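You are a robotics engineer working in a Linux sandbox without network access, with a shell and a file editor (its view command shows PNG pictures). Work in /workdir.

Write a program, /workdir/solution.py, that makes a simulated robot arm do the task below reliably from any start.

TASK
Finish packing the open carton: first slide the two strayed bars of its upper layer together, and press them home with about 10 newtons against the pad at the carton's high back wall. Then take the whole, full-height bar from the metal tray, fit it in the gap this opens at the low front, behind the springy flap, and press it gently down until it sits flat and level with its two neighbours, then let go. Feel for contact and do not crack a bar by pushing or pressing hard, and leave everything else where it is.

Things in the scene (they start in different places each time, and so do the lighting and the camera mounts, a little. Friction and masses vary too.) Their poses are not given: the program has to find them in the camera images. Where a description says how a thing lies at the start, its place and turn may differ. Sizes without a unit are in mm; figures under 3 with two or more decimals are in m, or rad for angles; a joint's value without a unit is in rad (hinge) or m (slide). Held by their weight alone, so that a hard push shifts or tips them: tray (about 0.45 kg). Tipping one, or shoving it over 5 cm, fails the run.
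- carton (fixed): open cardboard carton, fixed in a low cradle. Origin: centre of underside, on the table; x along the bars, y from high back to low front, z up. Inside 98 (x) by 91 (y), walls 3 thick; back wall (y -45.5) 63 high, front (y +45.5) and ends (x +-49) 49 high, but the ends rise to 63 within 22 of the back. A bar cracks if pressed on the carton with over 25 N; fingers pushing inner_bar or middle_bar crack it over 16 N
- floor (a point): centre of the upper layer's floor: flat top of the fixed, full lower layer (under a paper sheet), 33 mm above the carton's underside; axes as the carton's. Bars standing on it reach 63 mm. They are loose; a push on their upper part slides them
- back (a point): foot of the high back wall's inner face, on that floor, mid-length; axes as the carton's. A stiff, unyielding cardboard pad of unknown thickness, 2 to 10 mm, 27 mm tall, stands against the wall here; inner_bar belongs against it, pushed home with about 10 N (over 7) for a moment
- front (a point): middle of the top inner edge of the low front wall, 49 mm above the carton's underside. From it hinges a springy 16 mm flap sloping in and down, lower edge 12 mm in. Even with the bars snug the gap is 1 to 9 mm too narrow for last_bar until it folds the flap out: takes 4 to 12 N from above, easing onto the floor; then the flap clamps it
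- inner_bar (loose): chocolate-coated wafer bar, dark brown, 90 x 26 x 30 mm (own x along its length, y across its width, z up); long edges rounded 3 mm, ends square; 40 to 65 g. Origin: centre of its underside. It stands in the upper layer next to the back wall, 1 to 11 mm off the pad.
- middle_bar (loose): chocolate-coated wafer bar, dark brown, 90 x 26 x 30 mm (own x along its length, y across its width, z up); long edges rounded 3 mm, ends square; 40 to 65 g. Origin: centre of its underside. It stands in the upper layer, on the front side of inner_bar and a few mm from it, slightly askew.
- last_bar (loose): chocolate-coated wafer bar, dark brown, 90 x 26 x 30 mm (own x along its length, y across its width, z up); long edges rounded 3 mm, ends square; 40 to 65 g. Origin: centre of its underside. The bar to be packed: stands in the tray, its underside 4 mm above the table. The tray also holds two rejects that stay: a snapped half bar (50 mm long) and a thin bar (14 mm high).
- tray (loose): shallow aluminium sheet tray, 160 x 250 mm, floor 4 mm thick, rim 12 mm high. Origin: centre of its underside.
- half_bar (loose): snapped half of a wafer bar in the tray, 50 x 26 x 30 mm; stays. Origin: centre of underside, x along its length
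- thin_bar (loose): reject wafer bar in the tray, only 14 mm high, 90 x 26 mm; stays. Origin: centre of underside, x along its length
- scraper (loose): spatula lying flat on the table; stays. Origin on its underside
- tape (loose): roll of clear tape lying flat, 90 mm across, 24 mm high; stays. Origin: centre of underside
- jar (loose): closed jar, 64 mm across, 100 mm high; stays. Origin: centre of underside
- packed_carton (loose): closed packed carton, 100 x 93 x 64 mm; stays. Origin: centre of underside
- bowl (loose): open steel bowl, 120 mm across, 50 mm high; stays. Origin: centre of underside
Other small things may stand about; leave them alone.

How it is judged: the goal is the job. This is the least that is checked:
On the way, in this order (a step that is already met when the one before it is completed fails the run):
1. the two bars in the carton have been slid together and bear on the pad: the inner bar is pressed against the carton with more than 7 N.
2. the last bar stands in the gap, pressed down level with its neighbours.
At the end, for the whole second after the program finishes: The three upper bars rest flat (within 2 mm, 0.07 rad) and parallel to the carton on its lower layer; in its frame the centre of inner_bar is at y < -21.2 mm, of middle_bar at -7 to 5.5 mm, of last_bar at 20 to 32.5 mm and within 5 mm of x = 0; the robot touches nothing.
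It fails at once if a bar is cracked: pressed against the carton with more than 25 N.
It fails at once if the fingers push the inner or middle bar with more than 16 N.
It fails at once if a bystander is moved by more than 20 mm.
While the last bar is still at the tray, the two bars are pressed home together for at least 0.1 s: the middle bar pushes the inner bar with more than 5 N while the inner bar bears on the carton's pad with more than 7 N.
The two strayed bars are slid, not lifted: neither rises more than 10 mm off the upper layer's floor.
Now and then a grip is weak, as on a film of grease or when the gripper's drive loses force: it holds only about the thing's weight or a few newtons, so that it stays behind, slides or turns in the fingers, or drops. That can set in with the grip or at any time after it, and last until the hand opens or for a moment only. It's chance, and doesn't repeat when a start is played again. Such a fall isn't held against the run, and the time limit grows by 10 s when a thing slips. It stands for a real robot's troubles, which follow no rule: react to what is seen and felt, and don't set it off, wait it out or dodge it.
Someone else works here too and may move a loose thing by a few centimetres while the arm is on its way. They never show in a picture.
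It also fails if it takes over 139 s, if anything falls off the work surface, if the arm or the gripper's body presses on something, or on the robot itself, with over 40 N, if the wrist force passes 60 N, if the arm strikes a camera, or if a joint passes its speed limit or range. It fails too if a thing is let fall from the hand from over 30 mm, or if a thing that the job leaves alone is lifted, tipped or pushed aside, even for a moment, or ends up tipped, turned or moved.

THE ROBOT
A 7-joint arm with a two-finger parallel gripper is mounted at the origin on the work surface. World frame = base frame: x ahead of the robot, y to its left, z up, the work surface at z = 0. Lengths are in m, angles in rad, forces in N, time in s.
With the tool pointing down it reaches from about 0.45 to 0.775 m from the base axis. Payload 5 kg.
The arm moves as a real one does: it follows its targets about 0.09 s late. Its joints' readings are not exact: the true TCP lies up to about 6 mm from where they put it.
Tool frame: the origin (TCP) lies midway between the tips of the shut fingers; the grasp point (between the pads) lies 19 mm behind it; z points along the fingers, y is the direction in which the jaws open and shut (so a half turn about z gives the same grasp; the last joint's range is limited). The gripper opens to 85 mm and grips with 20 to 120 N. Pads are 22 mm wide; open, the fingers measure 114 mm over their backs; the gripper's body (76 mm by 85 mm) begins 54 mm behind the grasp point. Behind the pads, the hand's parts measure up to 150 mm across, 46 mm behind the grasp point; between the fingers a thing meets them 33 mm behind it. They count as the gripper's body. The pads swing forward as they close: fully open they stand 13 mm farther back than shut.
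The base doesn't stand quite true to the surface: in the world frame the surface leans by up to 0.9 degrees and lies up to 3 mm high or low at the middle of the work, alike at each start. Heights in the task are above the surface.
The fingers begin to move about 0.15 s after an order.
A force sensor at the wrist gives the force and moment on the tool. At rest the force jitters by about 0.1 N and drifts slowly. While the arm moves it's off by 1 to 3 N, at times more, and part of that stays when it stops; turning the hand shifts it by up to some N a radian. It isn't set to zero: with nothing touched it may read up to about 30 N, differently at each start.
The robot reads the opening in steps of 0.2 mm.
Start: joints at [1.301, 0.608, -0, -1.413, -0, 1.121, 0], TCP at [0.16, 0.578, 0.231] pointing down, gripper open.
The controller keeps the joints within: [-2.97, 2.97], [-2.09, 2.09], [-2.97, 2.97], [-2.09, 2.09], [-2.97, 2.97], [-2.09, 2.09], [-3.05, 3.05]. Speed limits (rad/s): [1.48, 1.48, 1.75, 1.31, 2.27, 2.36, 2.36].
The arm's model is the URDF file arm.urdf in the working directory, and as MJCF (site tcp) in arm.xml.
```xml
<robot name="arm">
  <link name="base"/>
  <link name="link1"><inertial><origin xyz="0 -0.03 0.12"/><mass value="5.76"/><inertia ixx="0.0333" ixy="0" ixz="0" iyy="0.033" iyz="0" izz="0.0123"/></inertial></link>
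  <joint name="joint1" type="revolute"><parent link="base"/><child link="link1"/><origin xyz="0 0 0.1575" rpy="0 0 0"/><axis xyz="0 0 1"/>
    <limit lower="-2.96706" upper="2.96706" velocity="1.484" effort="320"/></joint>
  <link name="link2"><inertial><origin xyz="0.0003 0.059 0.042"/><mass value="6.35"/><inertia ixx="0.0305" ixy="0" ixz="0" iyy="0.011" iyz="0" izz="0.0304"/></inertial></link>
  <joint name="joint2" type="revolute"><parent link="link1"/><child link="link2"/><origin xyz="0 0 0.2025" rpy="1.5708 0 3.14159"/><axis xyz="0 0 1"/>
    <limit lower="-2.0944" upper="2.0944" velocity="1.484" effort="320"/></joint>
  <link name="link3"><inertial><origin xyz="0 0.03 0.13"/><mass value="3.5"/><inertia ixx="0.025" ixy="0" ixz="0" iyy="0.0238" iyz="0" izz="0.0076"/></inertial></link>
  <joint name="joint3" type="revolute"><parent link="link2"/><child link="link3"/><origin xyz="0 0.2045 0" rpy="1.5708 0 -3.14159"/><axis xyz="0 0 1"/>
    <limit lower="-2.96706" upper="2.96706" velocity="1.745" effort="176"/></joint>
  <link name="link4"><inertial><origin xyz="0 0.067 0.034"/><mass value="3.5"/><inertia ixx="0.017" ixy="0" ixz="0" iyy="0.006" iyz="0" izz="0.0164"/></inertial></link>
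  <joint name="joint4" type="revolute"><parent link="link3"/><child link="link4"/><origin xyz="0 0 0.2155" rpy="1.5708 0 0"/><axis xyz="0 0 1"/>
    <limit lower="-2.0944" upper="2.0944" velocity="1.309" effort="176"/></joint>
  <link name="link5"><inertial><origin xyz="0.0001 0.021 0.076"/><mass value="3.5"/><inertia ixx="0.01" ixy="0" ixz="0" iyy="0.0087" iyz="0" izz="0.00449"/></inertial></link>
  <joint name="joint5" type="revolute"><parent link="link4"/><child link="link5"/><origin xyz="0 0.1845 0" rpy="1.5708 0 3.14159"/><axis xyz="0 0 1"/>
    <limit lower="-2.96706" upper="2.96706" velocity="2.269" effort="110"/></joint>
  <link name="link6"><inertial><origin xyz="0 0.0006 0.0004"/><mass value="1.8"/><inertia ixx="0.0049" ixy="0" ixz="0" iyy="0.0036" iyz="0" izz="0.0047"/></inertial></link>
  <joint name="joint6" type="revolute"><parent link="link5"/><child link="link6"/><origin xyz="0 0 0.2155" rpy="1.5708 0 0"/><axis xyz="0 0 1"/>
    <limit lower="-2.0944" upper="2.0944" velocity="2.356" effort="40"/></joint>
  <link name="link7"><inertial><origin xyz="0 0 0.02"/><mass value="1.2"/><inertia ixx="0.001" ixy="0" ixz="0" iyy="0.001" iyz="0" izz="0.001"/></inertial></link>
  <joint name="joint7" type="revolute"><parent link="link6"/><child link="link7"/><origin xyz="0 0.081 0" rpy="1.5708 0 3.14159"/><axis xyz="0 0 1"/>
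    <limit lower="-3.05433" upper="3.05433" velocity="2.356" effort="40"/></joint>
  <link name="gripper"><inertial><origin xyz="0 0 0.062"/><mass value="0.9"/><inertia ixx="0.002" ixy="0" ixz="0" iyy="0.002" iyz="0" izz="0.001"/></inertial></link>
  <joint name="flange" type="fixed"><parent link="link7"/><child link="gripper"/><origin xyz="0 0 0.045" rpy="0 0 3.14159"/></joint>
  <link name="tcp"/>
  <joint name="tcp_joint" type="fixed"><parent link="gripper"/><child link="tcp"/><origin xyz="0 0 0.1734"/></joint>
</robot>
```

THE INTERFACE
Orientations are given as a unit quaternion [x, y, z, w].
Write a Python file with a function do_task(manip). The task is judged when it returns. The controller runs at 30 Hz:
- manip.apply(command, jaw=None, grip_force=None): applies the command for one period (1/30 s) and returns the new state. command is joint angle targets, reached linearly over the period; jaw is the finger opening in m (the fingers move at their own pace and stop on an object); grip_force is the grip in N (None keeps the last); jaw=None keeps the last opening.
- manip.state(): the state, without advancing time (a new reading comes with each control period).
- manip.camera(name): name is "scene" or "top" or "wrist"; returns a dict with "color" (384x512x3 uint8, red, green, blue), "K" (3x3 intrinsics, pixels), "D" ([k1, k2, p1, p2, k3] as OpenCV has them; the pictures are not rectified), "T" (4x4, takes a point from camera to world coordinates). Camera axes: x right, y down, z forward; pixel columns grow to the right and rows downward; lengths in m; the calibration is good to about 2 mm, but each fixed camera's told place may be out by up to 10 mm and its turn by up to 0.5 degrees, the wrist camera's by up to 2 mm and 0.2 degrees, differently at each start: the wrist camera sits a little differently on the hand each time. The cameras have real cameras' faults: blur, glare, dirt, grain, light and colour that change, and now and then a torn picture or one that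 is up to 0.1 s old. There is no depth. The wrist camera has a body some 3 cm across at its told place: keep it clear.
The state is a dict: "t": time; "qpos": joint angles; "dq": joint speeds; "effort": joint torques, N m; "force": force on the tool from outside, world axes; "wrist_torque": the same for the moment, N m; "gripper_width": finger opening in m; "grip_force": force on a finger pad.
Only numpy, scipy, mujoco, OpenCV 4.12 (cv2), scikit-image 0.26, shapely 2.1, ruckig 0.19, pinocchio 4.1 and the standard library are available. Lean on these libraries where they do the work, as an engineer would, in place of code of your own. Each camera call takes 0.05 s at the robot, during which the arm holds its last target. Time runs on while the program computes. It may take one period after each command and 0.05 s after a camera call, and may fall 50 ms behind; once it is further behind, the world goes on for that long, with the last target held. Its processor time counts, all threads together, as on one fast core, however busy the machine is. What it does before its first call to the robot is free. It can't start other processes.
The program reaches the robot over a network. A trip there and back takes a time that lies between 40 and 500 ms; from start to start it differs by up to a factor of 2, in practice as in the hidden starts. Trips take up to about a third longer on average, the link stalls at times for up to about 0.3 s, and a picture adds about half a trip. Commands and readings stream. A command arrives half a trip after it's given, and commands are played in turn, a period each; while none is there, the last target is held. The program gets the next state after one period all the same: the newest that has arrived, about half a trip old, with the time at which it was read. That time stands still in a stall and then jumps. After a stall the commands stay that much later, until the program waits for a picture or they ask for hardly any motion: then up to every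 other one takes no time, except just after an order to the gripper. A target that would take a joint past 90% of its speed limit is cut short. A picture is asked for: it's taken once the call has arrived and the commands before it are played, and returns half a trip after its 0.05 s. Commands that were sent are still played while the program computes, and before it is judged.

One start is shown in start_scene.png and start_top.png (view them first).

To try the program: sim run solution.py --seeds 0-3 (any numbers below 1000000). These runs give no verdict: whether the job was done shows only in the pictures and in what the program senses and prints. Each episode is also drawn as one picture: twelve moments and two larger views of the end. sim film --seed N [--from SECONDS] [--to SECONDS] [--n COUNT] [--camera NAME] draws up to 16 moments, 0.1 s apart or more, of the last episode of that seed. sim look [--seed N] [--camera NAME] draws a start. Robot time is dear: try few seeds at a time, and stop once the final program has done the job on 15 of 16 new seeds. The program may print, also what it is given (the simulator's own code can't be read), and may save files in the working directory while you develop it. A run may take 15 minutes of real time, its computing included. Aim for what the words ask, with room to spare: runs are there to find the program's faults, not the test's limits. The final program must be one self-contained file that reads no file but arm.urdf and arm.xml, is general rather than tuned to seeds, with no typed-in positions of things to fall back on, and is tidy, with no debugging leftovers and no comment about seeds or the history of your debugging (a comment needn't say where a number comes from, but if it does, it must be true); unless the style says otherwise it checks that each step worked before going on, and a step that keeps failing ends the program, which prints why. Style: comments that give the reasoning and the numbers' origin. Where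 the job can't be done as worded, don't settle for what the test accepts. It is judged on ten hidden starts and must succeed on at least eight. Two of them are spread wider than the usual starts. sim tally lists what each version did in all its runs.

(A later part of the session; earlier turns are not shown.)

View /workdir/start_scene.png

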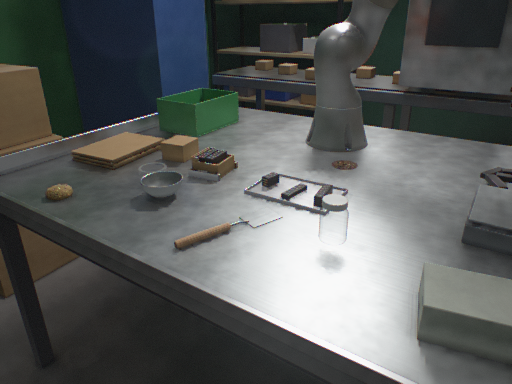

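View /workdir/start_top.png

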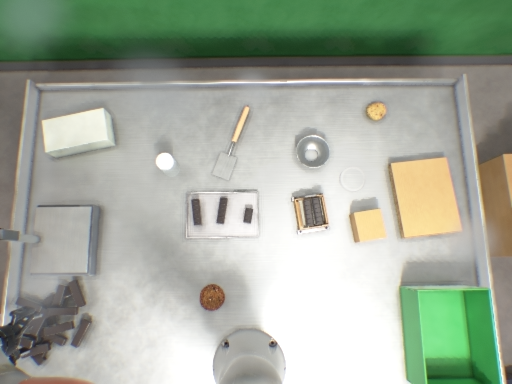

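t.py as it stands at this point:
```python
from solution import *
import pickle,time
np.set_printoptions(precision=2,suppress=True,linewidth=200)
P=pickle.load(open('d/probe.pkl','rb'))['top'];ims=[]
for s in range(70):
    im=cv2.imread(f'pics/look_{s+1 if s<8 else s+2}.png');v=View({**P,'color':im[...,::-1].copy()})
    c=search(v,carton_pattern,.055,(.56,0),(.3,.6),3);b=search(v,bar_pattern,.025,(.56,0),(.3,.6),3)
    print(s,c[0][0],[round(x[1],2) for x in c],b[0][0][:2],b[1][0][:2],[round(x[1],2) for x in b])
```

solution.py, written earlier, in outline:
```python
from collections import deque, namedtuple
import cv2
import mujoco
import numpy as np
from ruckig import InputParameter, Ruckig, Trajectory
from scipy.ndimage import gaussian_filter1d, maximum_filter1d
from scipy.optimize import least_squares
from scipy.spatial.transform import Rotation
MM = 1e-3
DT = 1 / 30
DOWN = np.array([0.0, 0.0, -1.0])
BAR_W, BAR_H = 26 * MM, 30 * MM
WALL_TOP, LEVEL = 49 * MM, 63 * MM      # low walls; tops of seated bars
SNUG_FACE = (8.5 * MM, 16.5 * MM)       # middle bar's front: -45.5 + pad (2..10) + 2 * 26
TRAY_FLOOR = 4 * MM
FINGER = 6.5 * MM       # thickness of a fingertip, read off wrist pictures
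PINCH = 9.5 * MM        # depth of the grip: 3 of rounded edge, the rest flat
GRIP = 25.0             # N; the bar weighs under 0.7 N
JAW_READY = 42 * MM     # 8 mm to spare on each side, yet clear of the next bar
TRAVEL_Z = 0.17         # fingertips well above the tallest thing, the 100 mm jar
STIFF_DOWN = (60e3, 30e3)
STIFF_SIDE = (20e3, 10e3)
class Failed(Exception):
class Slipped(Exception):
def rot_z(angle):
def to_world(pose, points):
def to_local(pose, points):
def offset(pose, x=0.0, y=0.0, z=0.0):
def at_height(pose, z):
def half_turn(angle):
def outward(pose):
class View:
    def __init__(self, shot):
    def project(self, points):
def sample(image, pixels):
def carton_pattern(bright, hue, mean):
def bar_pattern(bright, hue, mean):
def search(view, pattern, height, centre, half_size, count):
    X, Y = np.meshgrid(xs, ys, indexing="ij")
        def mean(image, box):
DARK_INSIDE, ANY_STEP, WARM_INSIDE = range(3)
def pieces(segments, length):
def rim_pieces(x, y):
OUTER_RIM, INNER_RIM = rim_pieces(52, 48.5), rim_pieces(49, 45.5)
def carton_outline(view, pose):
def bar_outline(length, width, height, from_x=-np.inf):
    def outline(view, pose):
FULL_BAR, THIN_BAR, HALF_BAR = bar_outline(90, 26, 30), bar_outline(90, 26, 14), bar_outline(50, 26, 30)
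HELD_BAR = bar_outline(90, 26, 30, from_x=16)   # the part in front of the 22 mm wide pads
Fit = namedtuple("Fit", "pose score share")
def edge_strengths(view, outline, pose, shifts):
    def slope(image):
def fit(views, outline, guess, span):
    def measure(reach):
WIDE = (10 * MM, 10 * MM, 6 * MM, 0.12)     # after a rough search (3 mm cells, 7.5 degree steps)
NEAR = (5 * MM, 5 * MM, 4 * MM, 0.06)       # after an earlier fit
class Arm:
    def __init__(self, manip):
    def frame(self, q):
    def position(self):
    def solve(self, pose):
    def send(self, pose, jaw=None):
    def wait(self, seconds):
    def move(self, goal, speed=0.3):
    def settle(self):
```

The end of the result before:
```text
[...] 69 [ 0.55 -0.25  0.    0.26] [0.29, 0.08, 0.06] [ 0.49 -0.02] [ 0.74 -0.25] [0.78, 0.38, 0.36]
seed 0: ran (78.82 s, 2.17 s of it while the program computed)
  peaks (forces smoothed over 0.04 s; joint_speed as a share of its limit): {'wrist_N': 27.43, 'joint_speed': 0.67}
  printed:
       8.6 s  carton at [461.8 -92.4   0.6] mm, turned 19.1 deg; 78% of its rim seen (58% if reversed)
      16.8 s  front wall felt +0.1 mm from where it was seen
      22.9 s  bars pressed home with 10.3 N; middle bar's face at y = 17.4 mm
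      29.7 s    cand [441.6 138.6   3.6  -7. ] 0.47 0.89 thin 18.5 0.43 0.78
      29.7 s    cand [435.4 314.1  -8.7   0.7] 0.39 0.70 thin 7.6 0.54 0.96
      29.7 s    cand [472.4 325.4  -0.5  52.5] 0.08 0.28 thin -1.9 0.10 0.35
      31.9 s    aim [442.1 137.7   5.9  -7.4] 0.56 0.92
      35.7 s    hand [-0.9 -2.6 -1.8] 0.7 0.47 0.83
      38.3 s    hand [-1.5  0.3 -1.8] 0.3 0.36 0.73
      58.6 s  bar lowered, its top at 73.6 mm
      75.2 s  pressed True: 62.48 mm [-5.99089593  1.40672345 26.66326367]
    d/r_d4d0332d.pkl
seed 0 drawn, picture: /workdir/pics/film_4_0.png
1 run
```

```bash
cd /workdir; cat > an.py <<'E'
from solution import *
import pickle,sys
np.set_printoptions(precision=2,suppress=True,linewidth=200)
class M:
    def state(s): return {'qpos':np.zeros(7),'force':np.zeros(3)}
A=Arm(M())
def load(n):
    o=pickle.load(open(f'd/r_{n}.pkl','rb'));L=o['log']
    o['t']=L[:,0];o['c']=np.array([A.frame(q)[0] for q in L[:,1:8]])*1e3;o['p']=np.array([A.frame(q)[0] for q in L[:,8:15]])*1e3;o['f']=L[:,15:18];o['w']=L[:,21]*1e3;o['g']=L[:,22]
    return o
def dump(o,t0,t1,step,yaw=0):
    R=rot_z(np.radians(yaw))
    for i in np.where((o['t']>t0)&(o['t']<t1))[0][::step]: print(round(o['t'][i],2),o['c'][i]@R,o['p'][i]@R,o['f'][i]@R,o['w'][i].round(1),o['g'][i].round(1))
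def sheet(o,n=4):
    im=[cv2.putText(((s[2]['color'][...,::-1]/255.)**.75*255).astype('u1'),'%.1f'%s[1],(5,20),0,.7,(0,255,0),2) for s in o['shots'][1:]]
    im+=[im[0]*0]*(-len(im)%n)
    cv2.imwrite('m.png',np.vstack([np.hstack(im[i:i+n]) for i in range(0,len(im),n)]))
if __name__=='__main__': sheet(load(sys.argv[1]))
E
python -c "
from an import *
o=load('d4d0332d');sheet(o);dump(o,14,23,5,19.1);print();dump(o,39,60,25,19.1);print();dump(o,63,76,6,19.1)"
```

View /workdir/m.png

```text
14.02 [ 406.13 -188.4    51.86] [ 406.13 -188.4    52.28] [ 7.65 -0.03 -9.5 ] 0.0 0.0
14.18 [ 406.13 -188.4    51.75] [ 406.13 -188.4    52.22] [ 7.67  0.12 -9.65] 0.0 0.0
14.34 [ 406.13 -188.4    51.64] [ 406.13 -188.4    52.08] [ 7.57 -0.   -9.44] 0.0 0.0
14.53 [ 406.13 -188.4    51.37] [ 406.13 -188.4    51.8 ] [ 7.91 -0.11 -9.35] 0.0 0.0
14.7 [ 406.13 -188.4    51.28] [ 406.13 -188.4    51.73] [ 7.69 -0.22 -9.41] 0.0 0.0
14.86 [ 406.13 -188.4    51.14] [ 406.13 -188.4    51.54] [ 7.48 -0.15 -9.61] 0.0 0.0
15.03 [ 406.13 -188.4    50.89] [ 406.13 -188.4    51.32] [ 7.69 -0.21 -9.54] 0.0 0.0
15.18 [ 406.13 -188.4    50.8 ] [ 406.13 -188.4    51.25] [ 7.63  0.09 -9.56] 0.0 0.0
15.36 [ 406.13 -188.4    50.61] [ 406.13 -188.4    51.04] [ 7.68 -0.32 -9.58] 0.0 0.0
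15.52 [ 406.13 -188.4    50.41] [ 406.13 -188.39   50.85] [ 7.48 -0.14 -9.67] 0.0 0.0
15.68 [ 406.13 -188.4    50.31] [ 406.13 -188.4    50.76] [ 7.95 -0.24 -9.62] 0.0 0.0
15.84 [ 406.13 -188.4    50.1 ] [ 406.13 -188.4    50.56] [ 7.74  0.   -9.73] 0.0 0.0
16.02 [ 406.13 -188.4    49.92] [ 406.13 -188.4    50.38] [ 7.61 -0.03 -9.58] 0.0 0.0
16.19 [ 406.13 -188.4    49.82] [ 406.13 -188.4    50.26] [ 7.92 -0.07 -9.64] 0.0 0.0
16.36 [ 406.13 -188.4    49.62] [ 406.14 -188.4    50.04] [ 7.73 -0.08 -8.9 ] 0.0 0.3
16.52 [ 406.13 -188.4    49.49] [ 406.15 -188.41   49.92] [ 7.51  0.15 -7.89] -0.0 0.8
16.68 [ 406.13 -188.4    49.39] [ 406.16 -188.41   49.81] [ 7.26  0.21 -7.1 ] -0.0 1.3
16.85 [ 406.13 -188.4    50.13] [ 406.17 -188.43   49.64] [ 7.13  0.22 -4.95] -0.0 2.3
17.03 [ 406.13 -188.4    52.72] [ 406.18 -188.43   49.55] [ 6.79  0.1  -3.14] -0.0 3.2
17.2 [ 406.13 -189.8    52.72] [ 406.18 -188.44   49.51] [ 6.53  0.08 -1.62] -0.0 4.0
17.36 [ 406.13 -193.13   52.72] [ 406.11 -188.39   51.43] [ 7.3  -0.35 -9.68] 0.0 0.0
17.53 [ 406.13 -196.47   52.72] [ 406.13 -188.56   52.72] [  7.69   0.14 -10.23] 0.0 0.0
17.69 [ 406.13 -199.8    52.72] [ 406.14 -190.93   52.72] [ 7.29  0.22 -9.92] 0.0 0.0
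17.86 [ 406.14 -203.13   52.72] [ 406.13 -194.27   52.72] [  8.02   0.41 -10.02] 0.0 0.0
18.02 [ 406.14 -206.47   52.72] [ 406.14 -197.6    52.72] [ 7.58  0.04 -9.65] 0.0 0.0
18.19 [ 406.14 -209.8    52.72] [ 406.13 -200.92   52.72] [ 7.14 -0.17 -9.87] -0.0 0.1
18.36 [ 406.14 -212.38   52.72] [ 406.13 -204.25   52.72] [ 7.66  0.14 -9.05] -0.0 0.1
18.53 [ 406.14 -212.4    52.72] [ 406.13 -207.74   52.72] [ 7.53  0.38 -9.17] -0.0 0.2
18.69 [ 406.14 -212.4    52.72] [ 406.13 -210.9    52.72] [ 7.58  0.44 -9.86] -0.0 0.2
18.86 [ 406.14 -212.4    52.72] [ 406.13 -212.36   52.72] [ 7.76  0.59 -9.63] -0.0 0.2
19.03 [ 406.14 -212.53   52.72] [ 406.13 -212.37   52.72] [ 7.6   0.32 -9.88] -0.0 0.2
19.2 [ 406.14 -213.2    52.72] [ 406.13 -212.37   52.72] [ 7.73  0.2  -9.72] -0.0 0.2
19.36 [ 406.14 -213.48   52.72] [ 406.13 -212.37   52.72] [ 7.46  0.44 -9.98] -0.0 0.2
19.52 [ 406.14 -213.67   52.72] [ 406.13 -212.73   52.72] [ 7.79  0.13 -9.7 ] -0.0 0.2
19.69 [ 406.14 -214.33   52.72] [ 406.13 -213.37   52.72] [ 7.85  0.27 -9.64] -0.0 0.2
19.87 [ 406.14 -214.55   52.72] [ 406.13 -213.47   52.72] [ 7.7   0.26 -9.49] -0.0 0.2
20.02 [ 406.14 -214.84   52.72] [ 406.14 -213.86   52.72] [ 7.94  1.08 -9.41] -0.0 0.5
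20.2 [ 406.14 -215.05   52.72] [ 406.11 -214.18   52.69] [ 8.54  5.35 -8.43] -0.0 2.7
20.37 [ 406.14 -215.06   52.72] [ 406.11 -214.22   52.69] [ 8.38  6.1  -8.08] -0.0 3.0
20.52 [ 406.14 -215.09   52.72] [ 406.09 -214.4    52.67] [ 8.9   9.19 -7.56] -0.0 4.6
20.7 [ 406.14 -215.1    52.72] [ 406.09 -214.42   52.67] [ 8.91  9.69 -7.5 ] -0.0 4.8
20.86 [ 406.14 -215.11   52.72] [ 406.08 -214.43   52.67] [ 8.94  9.65 -7.41] -0.0 4.9
21.02 [ 406.14 -215.13   52.72] [ 406.08 -214.44   52.67] [ 8.91 10.11 -7.45] -0.0 5.0
21.2 [ 406.14 -215.13   52.72] [ 406.08 -214.45   52.66] [ 8.96 10.19 -7.37] -0.0 5.1
21.37 [ 406.14 -215.13   52.72] [ 406.08 -214.45   52.66] [ 8.95 10.25 -7.45] -0.0 5.1
21.52 [ 406.14 -215.13   52.72] [ 406.08 -214.46   52.66] [ 8.9  10.17 -7.12] -0.0 5.1
21.7 [ 406.14 -215.13   52.72] [ 406.08 -214.46   52.66] [ 8.82 10.25 -7.45] -0.0 5.1
21.86 [ 406.14 -215.13   52.72] [ 406.08 -214.46   52.66] [ 8.89 10.09 -7.38] -0.0 5.1
22.03 [ 406.14 -214.57   52.72] [ 406.08 -214.46   52.66] [ 9.06 10.26 -7.22] -0.0 5.1
22.2 [ 406.14 -212.91   52.72] [ 406.08 -214.46   52.66] [ 9.01 10.26 -7.3 ] -0.0 5.1
22.36 [ 406.14 -212.13   52.72] [ 406.09 -214.44   52.66] [ 8.95 10.27 -7.32] -0.0 5.1
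22.53 [ 406.14 -212.13   52.72] [ 406.16 -213.74   52.7 ] [ 8.01  0.31 -9.72] -0.0 0.1
22.68 [ 406.14 -212.13   52.72] [ 406.14 -212.47   52.72] [ 7.71 -0.05 -9.76] 0.0 0.0
22.86 [ 406.14 -212.13   52.72] [ 406.14 -212.12   52.72] [ 8.01 -0.07 -9.83] 0.0 0.0

39.02 [ 406.14 -206.96   89.22] [ 406.12 -206.95   89.21] [  7.74   0.04 -10.15] 25.2 24.6
39.83 [ 406.14 -206.96   87.99] [ 406.12 -206.95   88.58] [  8.     0.12 -10.23] 25.2 24.6
40.68 [ 406.14 -206.96   86.84] [ 406.12 -206.95   87.4 ] [  7.82  -0.22 -10.1 ] 25.2 24.6
41.52 [ 406.14 -206.96   85.87] [ 406.12 -206.95   86.38] [  7.85   0.19 -10.32] 25.2 24.6
42.34 [ 406.14 -206.96   84.86] [ 406.12 -206.95   85.42] [  7.73  -0.13 -10.21] 25.2 24.6
43.18 [ 406.14 -206.96   83.71] [ 406.12 -206.95   84.29] [  7.96  -0.26 -10.17] 25.2 24.6
44.02 [ 406.14 -206.96   82.76] [ 406.12 -206.95   83.15] [  7.55  -0.2  -10.14] 25.2 24.6
44.84 [ 406.14 -206.96   81.62] [ 406.12 -206.95   82.18] [  7.6    0.15 -10.35] 25.2 24.6
45.68 [ 406.14 -206.96   80.58] [ 406.12 -206.95   81.13] [  7.37  -0.08 -10.38] 25.2 24.6
46.51 [ 406.14 -206.96   79.45] [ 406.12 -206.95   80.03] [  7.67  -0.   -10.42] 25.2 24.6
47.35 [ 406.14 -206.96   78.41] [ 406.12 -206.95   78.97] [  7.69  -0.16 -10.29] 25.2 24.6
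48.18 [ 406.14 -206.96   77.38] [ 406.12 -206.95   77.95] [  7.89  -0.19 -10.22] 25.2 24.6
49.01 [ 406.14 -206.96   76.3 ] [ 406.12 -206.95   76.86] [  7.79  -0.01 -10.  ] 25.2 24.6
49.85 [ 406.14 -206.96   75.25] [ 406.12 -206.95   75.8 ] [  7.88  -0.08 -10.16] 25.2 24.6
50.68 [ 406.14 -206.96   74.19] [ 406.12 -206.95   74.75] [  8.01   0.17 -10.09] 25.2 24.6
51.51 [ 406.14 -206.96   73.14] [ 406.12 -206.95   73.73] [  7.84  -0.02 -10.16] 25.2 24.6
52.35 [ 406.14 -206.96   72.09] [ 406.12 -206.95   72.63] [  7.56  -0.2  -10.55] 25.2 24.6
53.18 [ 406.14 -206.96   71.03] [ 406.12 -206.95   71.58] [  7.82   0.13 -10.21] 25.2 24.6
54.02 [ 406.14 -206.96   69.94] [ 406.12 -206.95   70.49] [  7.67  -0.24 -10.17] 25.2 24.6
54.84 [ 406.14 -206.96   68.86] [ 406.12 -206.95   69.42] [  7.78  -0.18 -10.29] 25.2 24.6
55.68 [ 406.14 -206.96   67.78] [ 406.12 -206.95   68.35] [ 7.69 -0.19 -9.98] 25.2 24.6
56.5 [ 406.14 -206.96   66.72] [ 406.12 -206.95   67.29] [  7.63  -0.25 -10.45] 25.2 24.6
57.34 [ 406.14 -206.96   65.68] [ 406.15 -207.     66.22] [ 7.27 -1.01 -8.83] 25.2 24.7
58.18 [ 406.14 -206.96   64.75] [ 406.21 -207.09   65.28] [ 7.61 -1.82 -7.8 ] 25.2 24.9
59.0 [ 406.14 -206.96   64.72] [ 406.23 -207.12   64.78] [ 7.68 -1.92 -7.99] 25.2 24.9
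59.84 [ 406.14 -207.95   82.22] [ 406.12 -206.96   64.73] [ 7.69  0.01 -9.57] 36.1 0.0

63.02 [ 406.14 -207.96   76.72] [ 406.14 -207.96   77.32] [ 7.59 -0.1  -9.61] 0.0 0.0
63.23 [ 406.14 -207.96   76.7 ] [ 406.14 -207.96   77.31] [ 7.61 -0.13 -9.58] 0.0 0.0
63.43 [ 406.14 -207.96   76.28] [ 406.13 -207.95   76.76] [ 7.57  0.07 -9.52] 0.0 0.0
63.61 [ 406.14 -207.96   76.1 ] [ 406.14 -207.96   76.71] [ 7.67 -0.14 -9.66] 0.0 0.0
63.82 [ 406.14 -207.96   75.92] [ 406.15 -207.96   76.44] [ 7.78  0.05 -9.65] 0.0 0.0
64.03 [ 406.14 -207.96   75.52] [ 406.13 -207.96   76.11] [ 7.62  0.02 -9.47] 0.0 0.0
64.22 [ 406.14 -207.96   75.46] [ 406.14 -207.96   76.02] [ 7.72 -0.06 -9.67] 0.0 0.0
64.42 [ 406.14 -207.96   75.02] [ 406.13 -207.96   75.56] [ 7.68 -0.12 -9.49] 0.0 0.0
64.62 [ 406.14 -207.96   74.9 ] [ 406.14 -207.96   75.48] [ 7.56 -0.26 -9.29] 0.0 0.0
64.82 [ 406.14 -207.96   74.56] [ 406.14 -207.96   75.1 ] [ 7.82 -0.12 -9.4 ] 0.0 0.0
65.03 [ 406.14 -207.96   74.32] [ 406.14 -207.96   74.91] [ 7.64  0.03 -9.47] 0.0 0.0
65.22 [ 406.14 -207.96   74.13] [ 406.14 -207.96   74.67] [ 7.63 -0.02 -9.65] 0.0 0.0
65.42 [ 406.14 -207.96   73.77] [ 406.13 -207.96   74.35] [ 7.59 -0.04 -9.65] 0.0 0.0
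65.57 [ 406.14 -207.96   73.68] [ 406.14 -207.96   74.28] [ 7.62 -0.01 -9.26] 0.0 0.0
65.83 [ 406.14 -207.96   73.4 ] [ 406.14 -207.95   73.82] [ 7.72 -0.16 -9.43] 0.0 0.0
66.02 [ 406.14 -207.96   73.16] [ 406.14 -207.96   73.74] [ 7.67 -0.23 -9.26] 0.0 0.0
66.22 [ 406.14 -207.96   73.02] [ 406.14 -207.96   73.57] [ 7.45 -0.13 -9.48] 0.0 0.0
66.42 [ 406.14 -207.96   72.59] [ 406.13 -207.95   73.17] [ 7.83 -0.25 -9.34] 0.0 0.0
66.62 [ 406.14 -207.96   72.49] [ 406.14 -207.96   73.06] [ 7.71 -0.19 -9.42] 0.0 0.0
66.83 [ 406.14 -207.96   72.09] [ 406.13 -207.95   72.62] [ 7.65 -0.19 -9.36] 0.0 0.0
67.02 [ 406.14 -207.96   71.93] [ 406.14 -207.96   72.52] [ 7.6  -0.15 -9.58] 0.0 0.0
67.23 [ 406.14 -207.96   71.68] [ 406.14 -207.96   72.19] [ 7.76 -0.11 -9.29] 0.0 0.0
67.42 [ 406.14 -207.96   71.37] [ 406.14 -207.96   71.95] [ 7.95 -0.14 -9.32] 0.0 0.0
67.63 [ 406.14 -207.96   71.25] [ 406.14 -207.96   71.76] [ 7.71  0.11 -9.33] 0.0 0.0
67.82 [ 406.14 -207.96   70.84] [ 406.14 -207.96   71.41] [ 7.94 -0.35 -9.37] 0.0 0.0
68.03 [ 406.14 -207.96   70.71] [ 406.14 -207.96   71.28] [ 7.71 -0.34 -9.6 ] 0.0 0.0
68.23 [ 406.14 -207.96   70.38] [ 406.14 -207.96   70.9 ] [ 7.68 -0.23 -9.22] 0.0 0.0
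68.42 [ 406.14 -207.96   70.14] [ 406.14 -207.96   70.73] [ 7.79  0.   -9.59] 0.0 0.0
68.62 [ 406.14 -207.96   69.93] [ 406.14 -207.96   70.48] [ 7.73 -0.31 -9.61] 0.0 0.0
68.83 [ 406.14 -207.96   69.63] [ 406.14 -207.96   70.18] [ 7.65 -0.12 -9.59] 0.0 0.0
69.03 [ 406.14 -207.96   69.47] [ 406.14 -207.96   69.99] [ 7.72 -0.32 -9.31] 0.0 0.0
69.23 [ 406.14 -207.96   69.1 ] [ 406.14 -207.96   69.66] [ 7.54 -0.19 -9.56] 0.0 0.0
69.43 [ 406.14 -207.96   68.92] [ 406.14 -207.96   69.49] [ 7.82 -0.04 -9.56] 0.0 0.0
69.62 [ 406.14 -207.96   68.64] [ 406.14 -207.96   69.2 ] [ 7.79 -0.11 -9.73] 0.0 0.0
69.83 [ 406.14 -207.96   68.37] [ 406.14 -207.96   68.94] [ 7.7  -0.18 -9.78] 0.0 0.0
70.03 [ 406.14 -207.96   68.16] [ 406.14 -207.96   68.71] [ 8.   -0.14 -9.68] 0.0 0.0
70.22 [ 406.14 -207.96   67.85] [ 406.14 -207.95   68.43] [ 7.84 -0.38 -9.28] 0.0 0.1
70.42 [ 406.14 -207.96   67.68] [ 406.14 -207.95   68.23] [ 7.71 -0.04 -9.29] 0.0 0.1
70.62 [ 406.14 -207.96   67.37] [ 406.14 -207.95   67.92] [ 7.97  0.09 -9.27] 0.0 0.1
70.82 [ 406.14 -207.96   67.14] [ 406.14 -207.95   67.72] [ 7.72  0.12 -9.23] 0.0 0.2
71.03 [ 406.14 -207.96   66.88] [ 406.14 -207.95   67.43] [ 7.72  0.21 -9.37] 0.0 0.2
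71.23 [ 406.14 -207.96   66.63] [ 406.14 -207.95   67.19] [ 7.72  0.24 -9.16] 0.0 0.2
71.42 [ 406.14 -207.96   66.42] [ 406.15 -207.94   66.97] [ 7.91  0.14 -9.02] 0.0 0.2
71.62 [ 406.14 -207.96   66.14] [ 406.14 -207.94   66.69] [ 7.61  0.08 -9.02] 0.0 0.3
71.82 [ 406.14 -207.96   65.92] [ 406.14 -207.94   66.49] [ 7.56  0.08 -8.97] 0.0 0.3
72.03 [ 406.14 -207.96   65.66] [ 406.14 -207.94   66.2 ] [ 7.64  0.17 -9.01] 0.0 0.3
72.22 [ 406.14 -207.96   65.41] [ 406.14 -207.94   65.98] [ 7.72  0.15 -8.75] 0.0 0.3
72.42 [ 406.14 -207.96   65.17] [ 406.14 -207.94   65.73] [ 7.81  0.06 -9.08] 0.0 0.3
72.63 [ 406.14 -207.96   64.91] [ 406.14 -207.94   65.46] [ 7.88  0.1  -8.82] 0.0 0.3
72.82 [ 406.14 -207.96   64.71] [ 406.14 -207.94   65.27] [ 7.7   0.16 -8.85] 0.0 0.3
73.03 [ 406.14 -207.96   64.43] [ 406.14 -207.93   64.97] [ 7.98  0.24 -9.25] 0.0 0.3
73.22 [ 406.14 -207.96   64.2 ] [ 406.14 -207.93   64.76] [ 7.76  0.34 -8.98] 0.0 0.3
73.43 [ 406.14 -207.96   63.94] [ 406.14 -207.93   64.48] [ 7.64  0.17 -9.21] 0.0 0.3
73.63 [ 406.14 -207.96   63.7 ] [ 406.14 -207.93   64.24] [ 7.74  0.07 -8.77] 0.0 0.2
73.82 [ 406.14 -207.96   63.47] [ 406.14 -207.93   64.02] [ 7.85  0.32 -8.98] 0.0 0.2
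74.03 [ 406.14 -207.96   63.21] [ 406.14 -207.94   63.74] [ 7.66  0.29 -9.33] 0.0 0.2
74.22 [ 406.14 -207.96   62.96] [ 406.14 -207.94   63.52] [ 7.67  0.23 -9.1 ] 0.0 0.2
74.38 [ 406.14 -207.96   62.84] [ 406.13 -207.93   63.36] [ 6.17  0.84 -2.34] 0.0 3.6
74.62 [ 406.14 -207.96   62.83] [ 406.15 -207.93   63.25] [ 3.86  2.27 10.37] 0.0 9.9
74.82 [ 406.14 -207.96   62.83] [ 406.16 -207.93   63.21] [ 2.83  2.83 15.49] 0.0 12.5
75.03 [ 406.14 -207.96   62.83] [ 406.17 -207.94   63.2 ] [ 2.45  3.19 17.02] 0.0 13.3
75.22 [ 406.14 -207.96   62.86] [ 406.16 -207.94   63.2 ] [ 2.54  3.33 17.2 ] 0.0 13.3
75.43 [ 406.14 -207.96   72.61] [ 406.16 -207.93   63.2 ] [ 2.26  3.35 17.33] 0.0 13.3
75.63 [ 406.14 -207.96   94.66] [ 406.14 -207.92   63.22] [ 2.62  2.81 15.06] 0.0 12.3
75.82 [ 406.14 -207.96  100.  ] [ 406.01 -207.89   68.96] [ 6.91 -0.16 -9.72] 0.0 0.0
```

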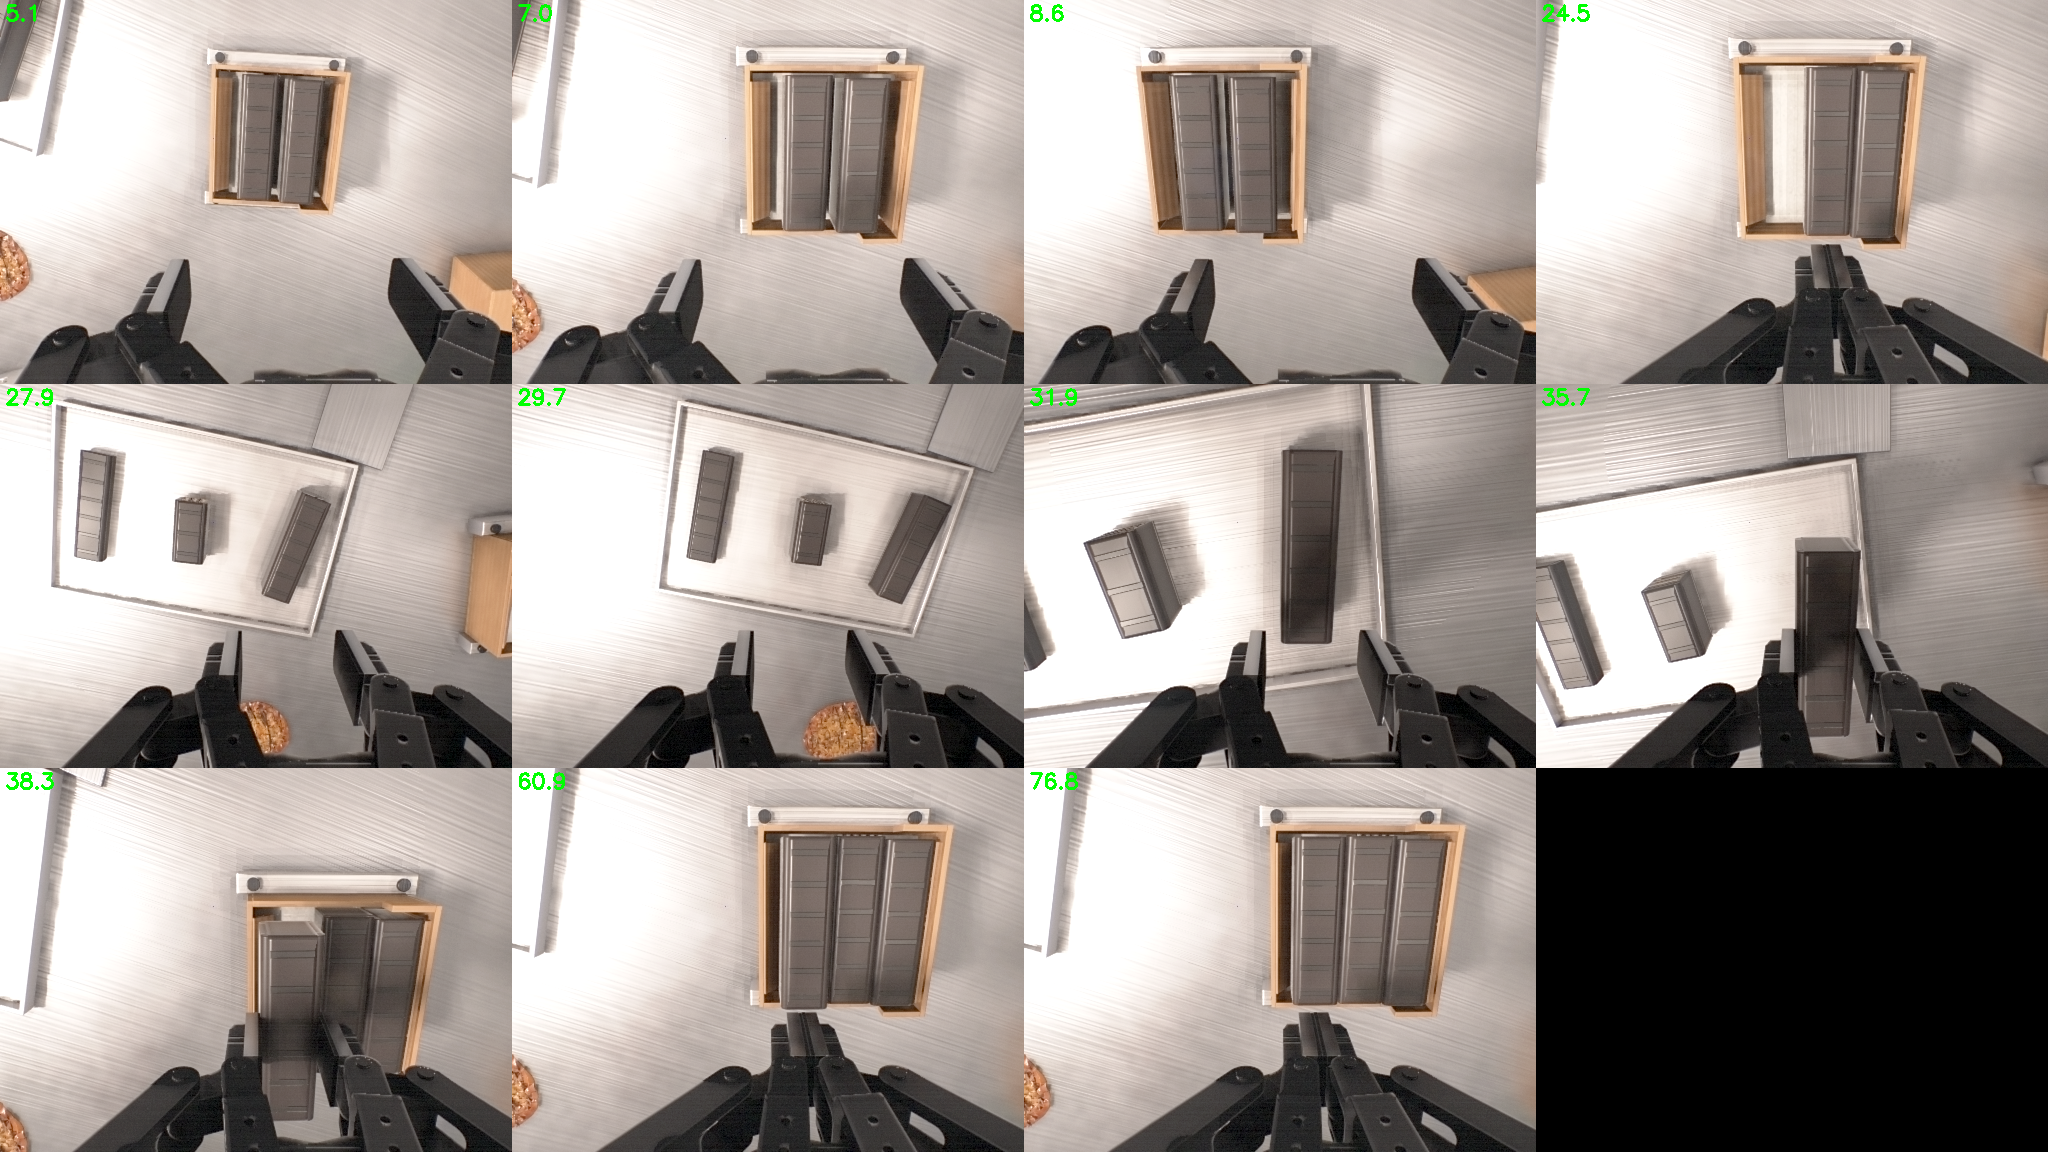

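```bash
cd /workdir; cat > t.py <<'E'
from an import *
o=load('d4d0332d');C=np.array([.4618,-.0924,.0005,np.radians(19.1)]);ims=[]
for i in (3,4,10,11):
    v=View(o['shots'][i][2]);g=np.arange(60,-60,-.25)*MM;X,Y=np.meshgrid(g,g,indexing='ij')
    px=v.project(to_world(C,np.stack([X,Y,X*0+.060],-1))).astype('f4');im=cv2.remap(v.color[...,::-1].copy(),px,None,cv2.INTER_CUBIC)
    for y in range(-50,51,10): cv2.line(im,((60-y)*4,230),((60-y)*4,250),(0,255,0) if y else (0,0,255))
    ims.append(im)
f=cv2.resize(o['shots'][4][2]['color'][230:326,232:352,::-1],None,fx=8,fy=8,interpolation=cv2.INTER_CUBIC);f=((f/255.)**.5*255).astype('u1')
h=cv2.resize(o['shots'][9][2]['color'][140:384,180:380,::-1],(960,768),interpolation=cv2.INTER_CUBIC)
cv2.imwrite('m.png',np.vstack([np.hstack(ims),np.hstack([f,h])]))
E
python t.py; sim film --seed 0 --from 16 --to 23 --n 6
```

View /workdir/m.png

View /workdir/pics/film_4_0.png

```text
picture: /workdir/pics/part_0_0.png
```

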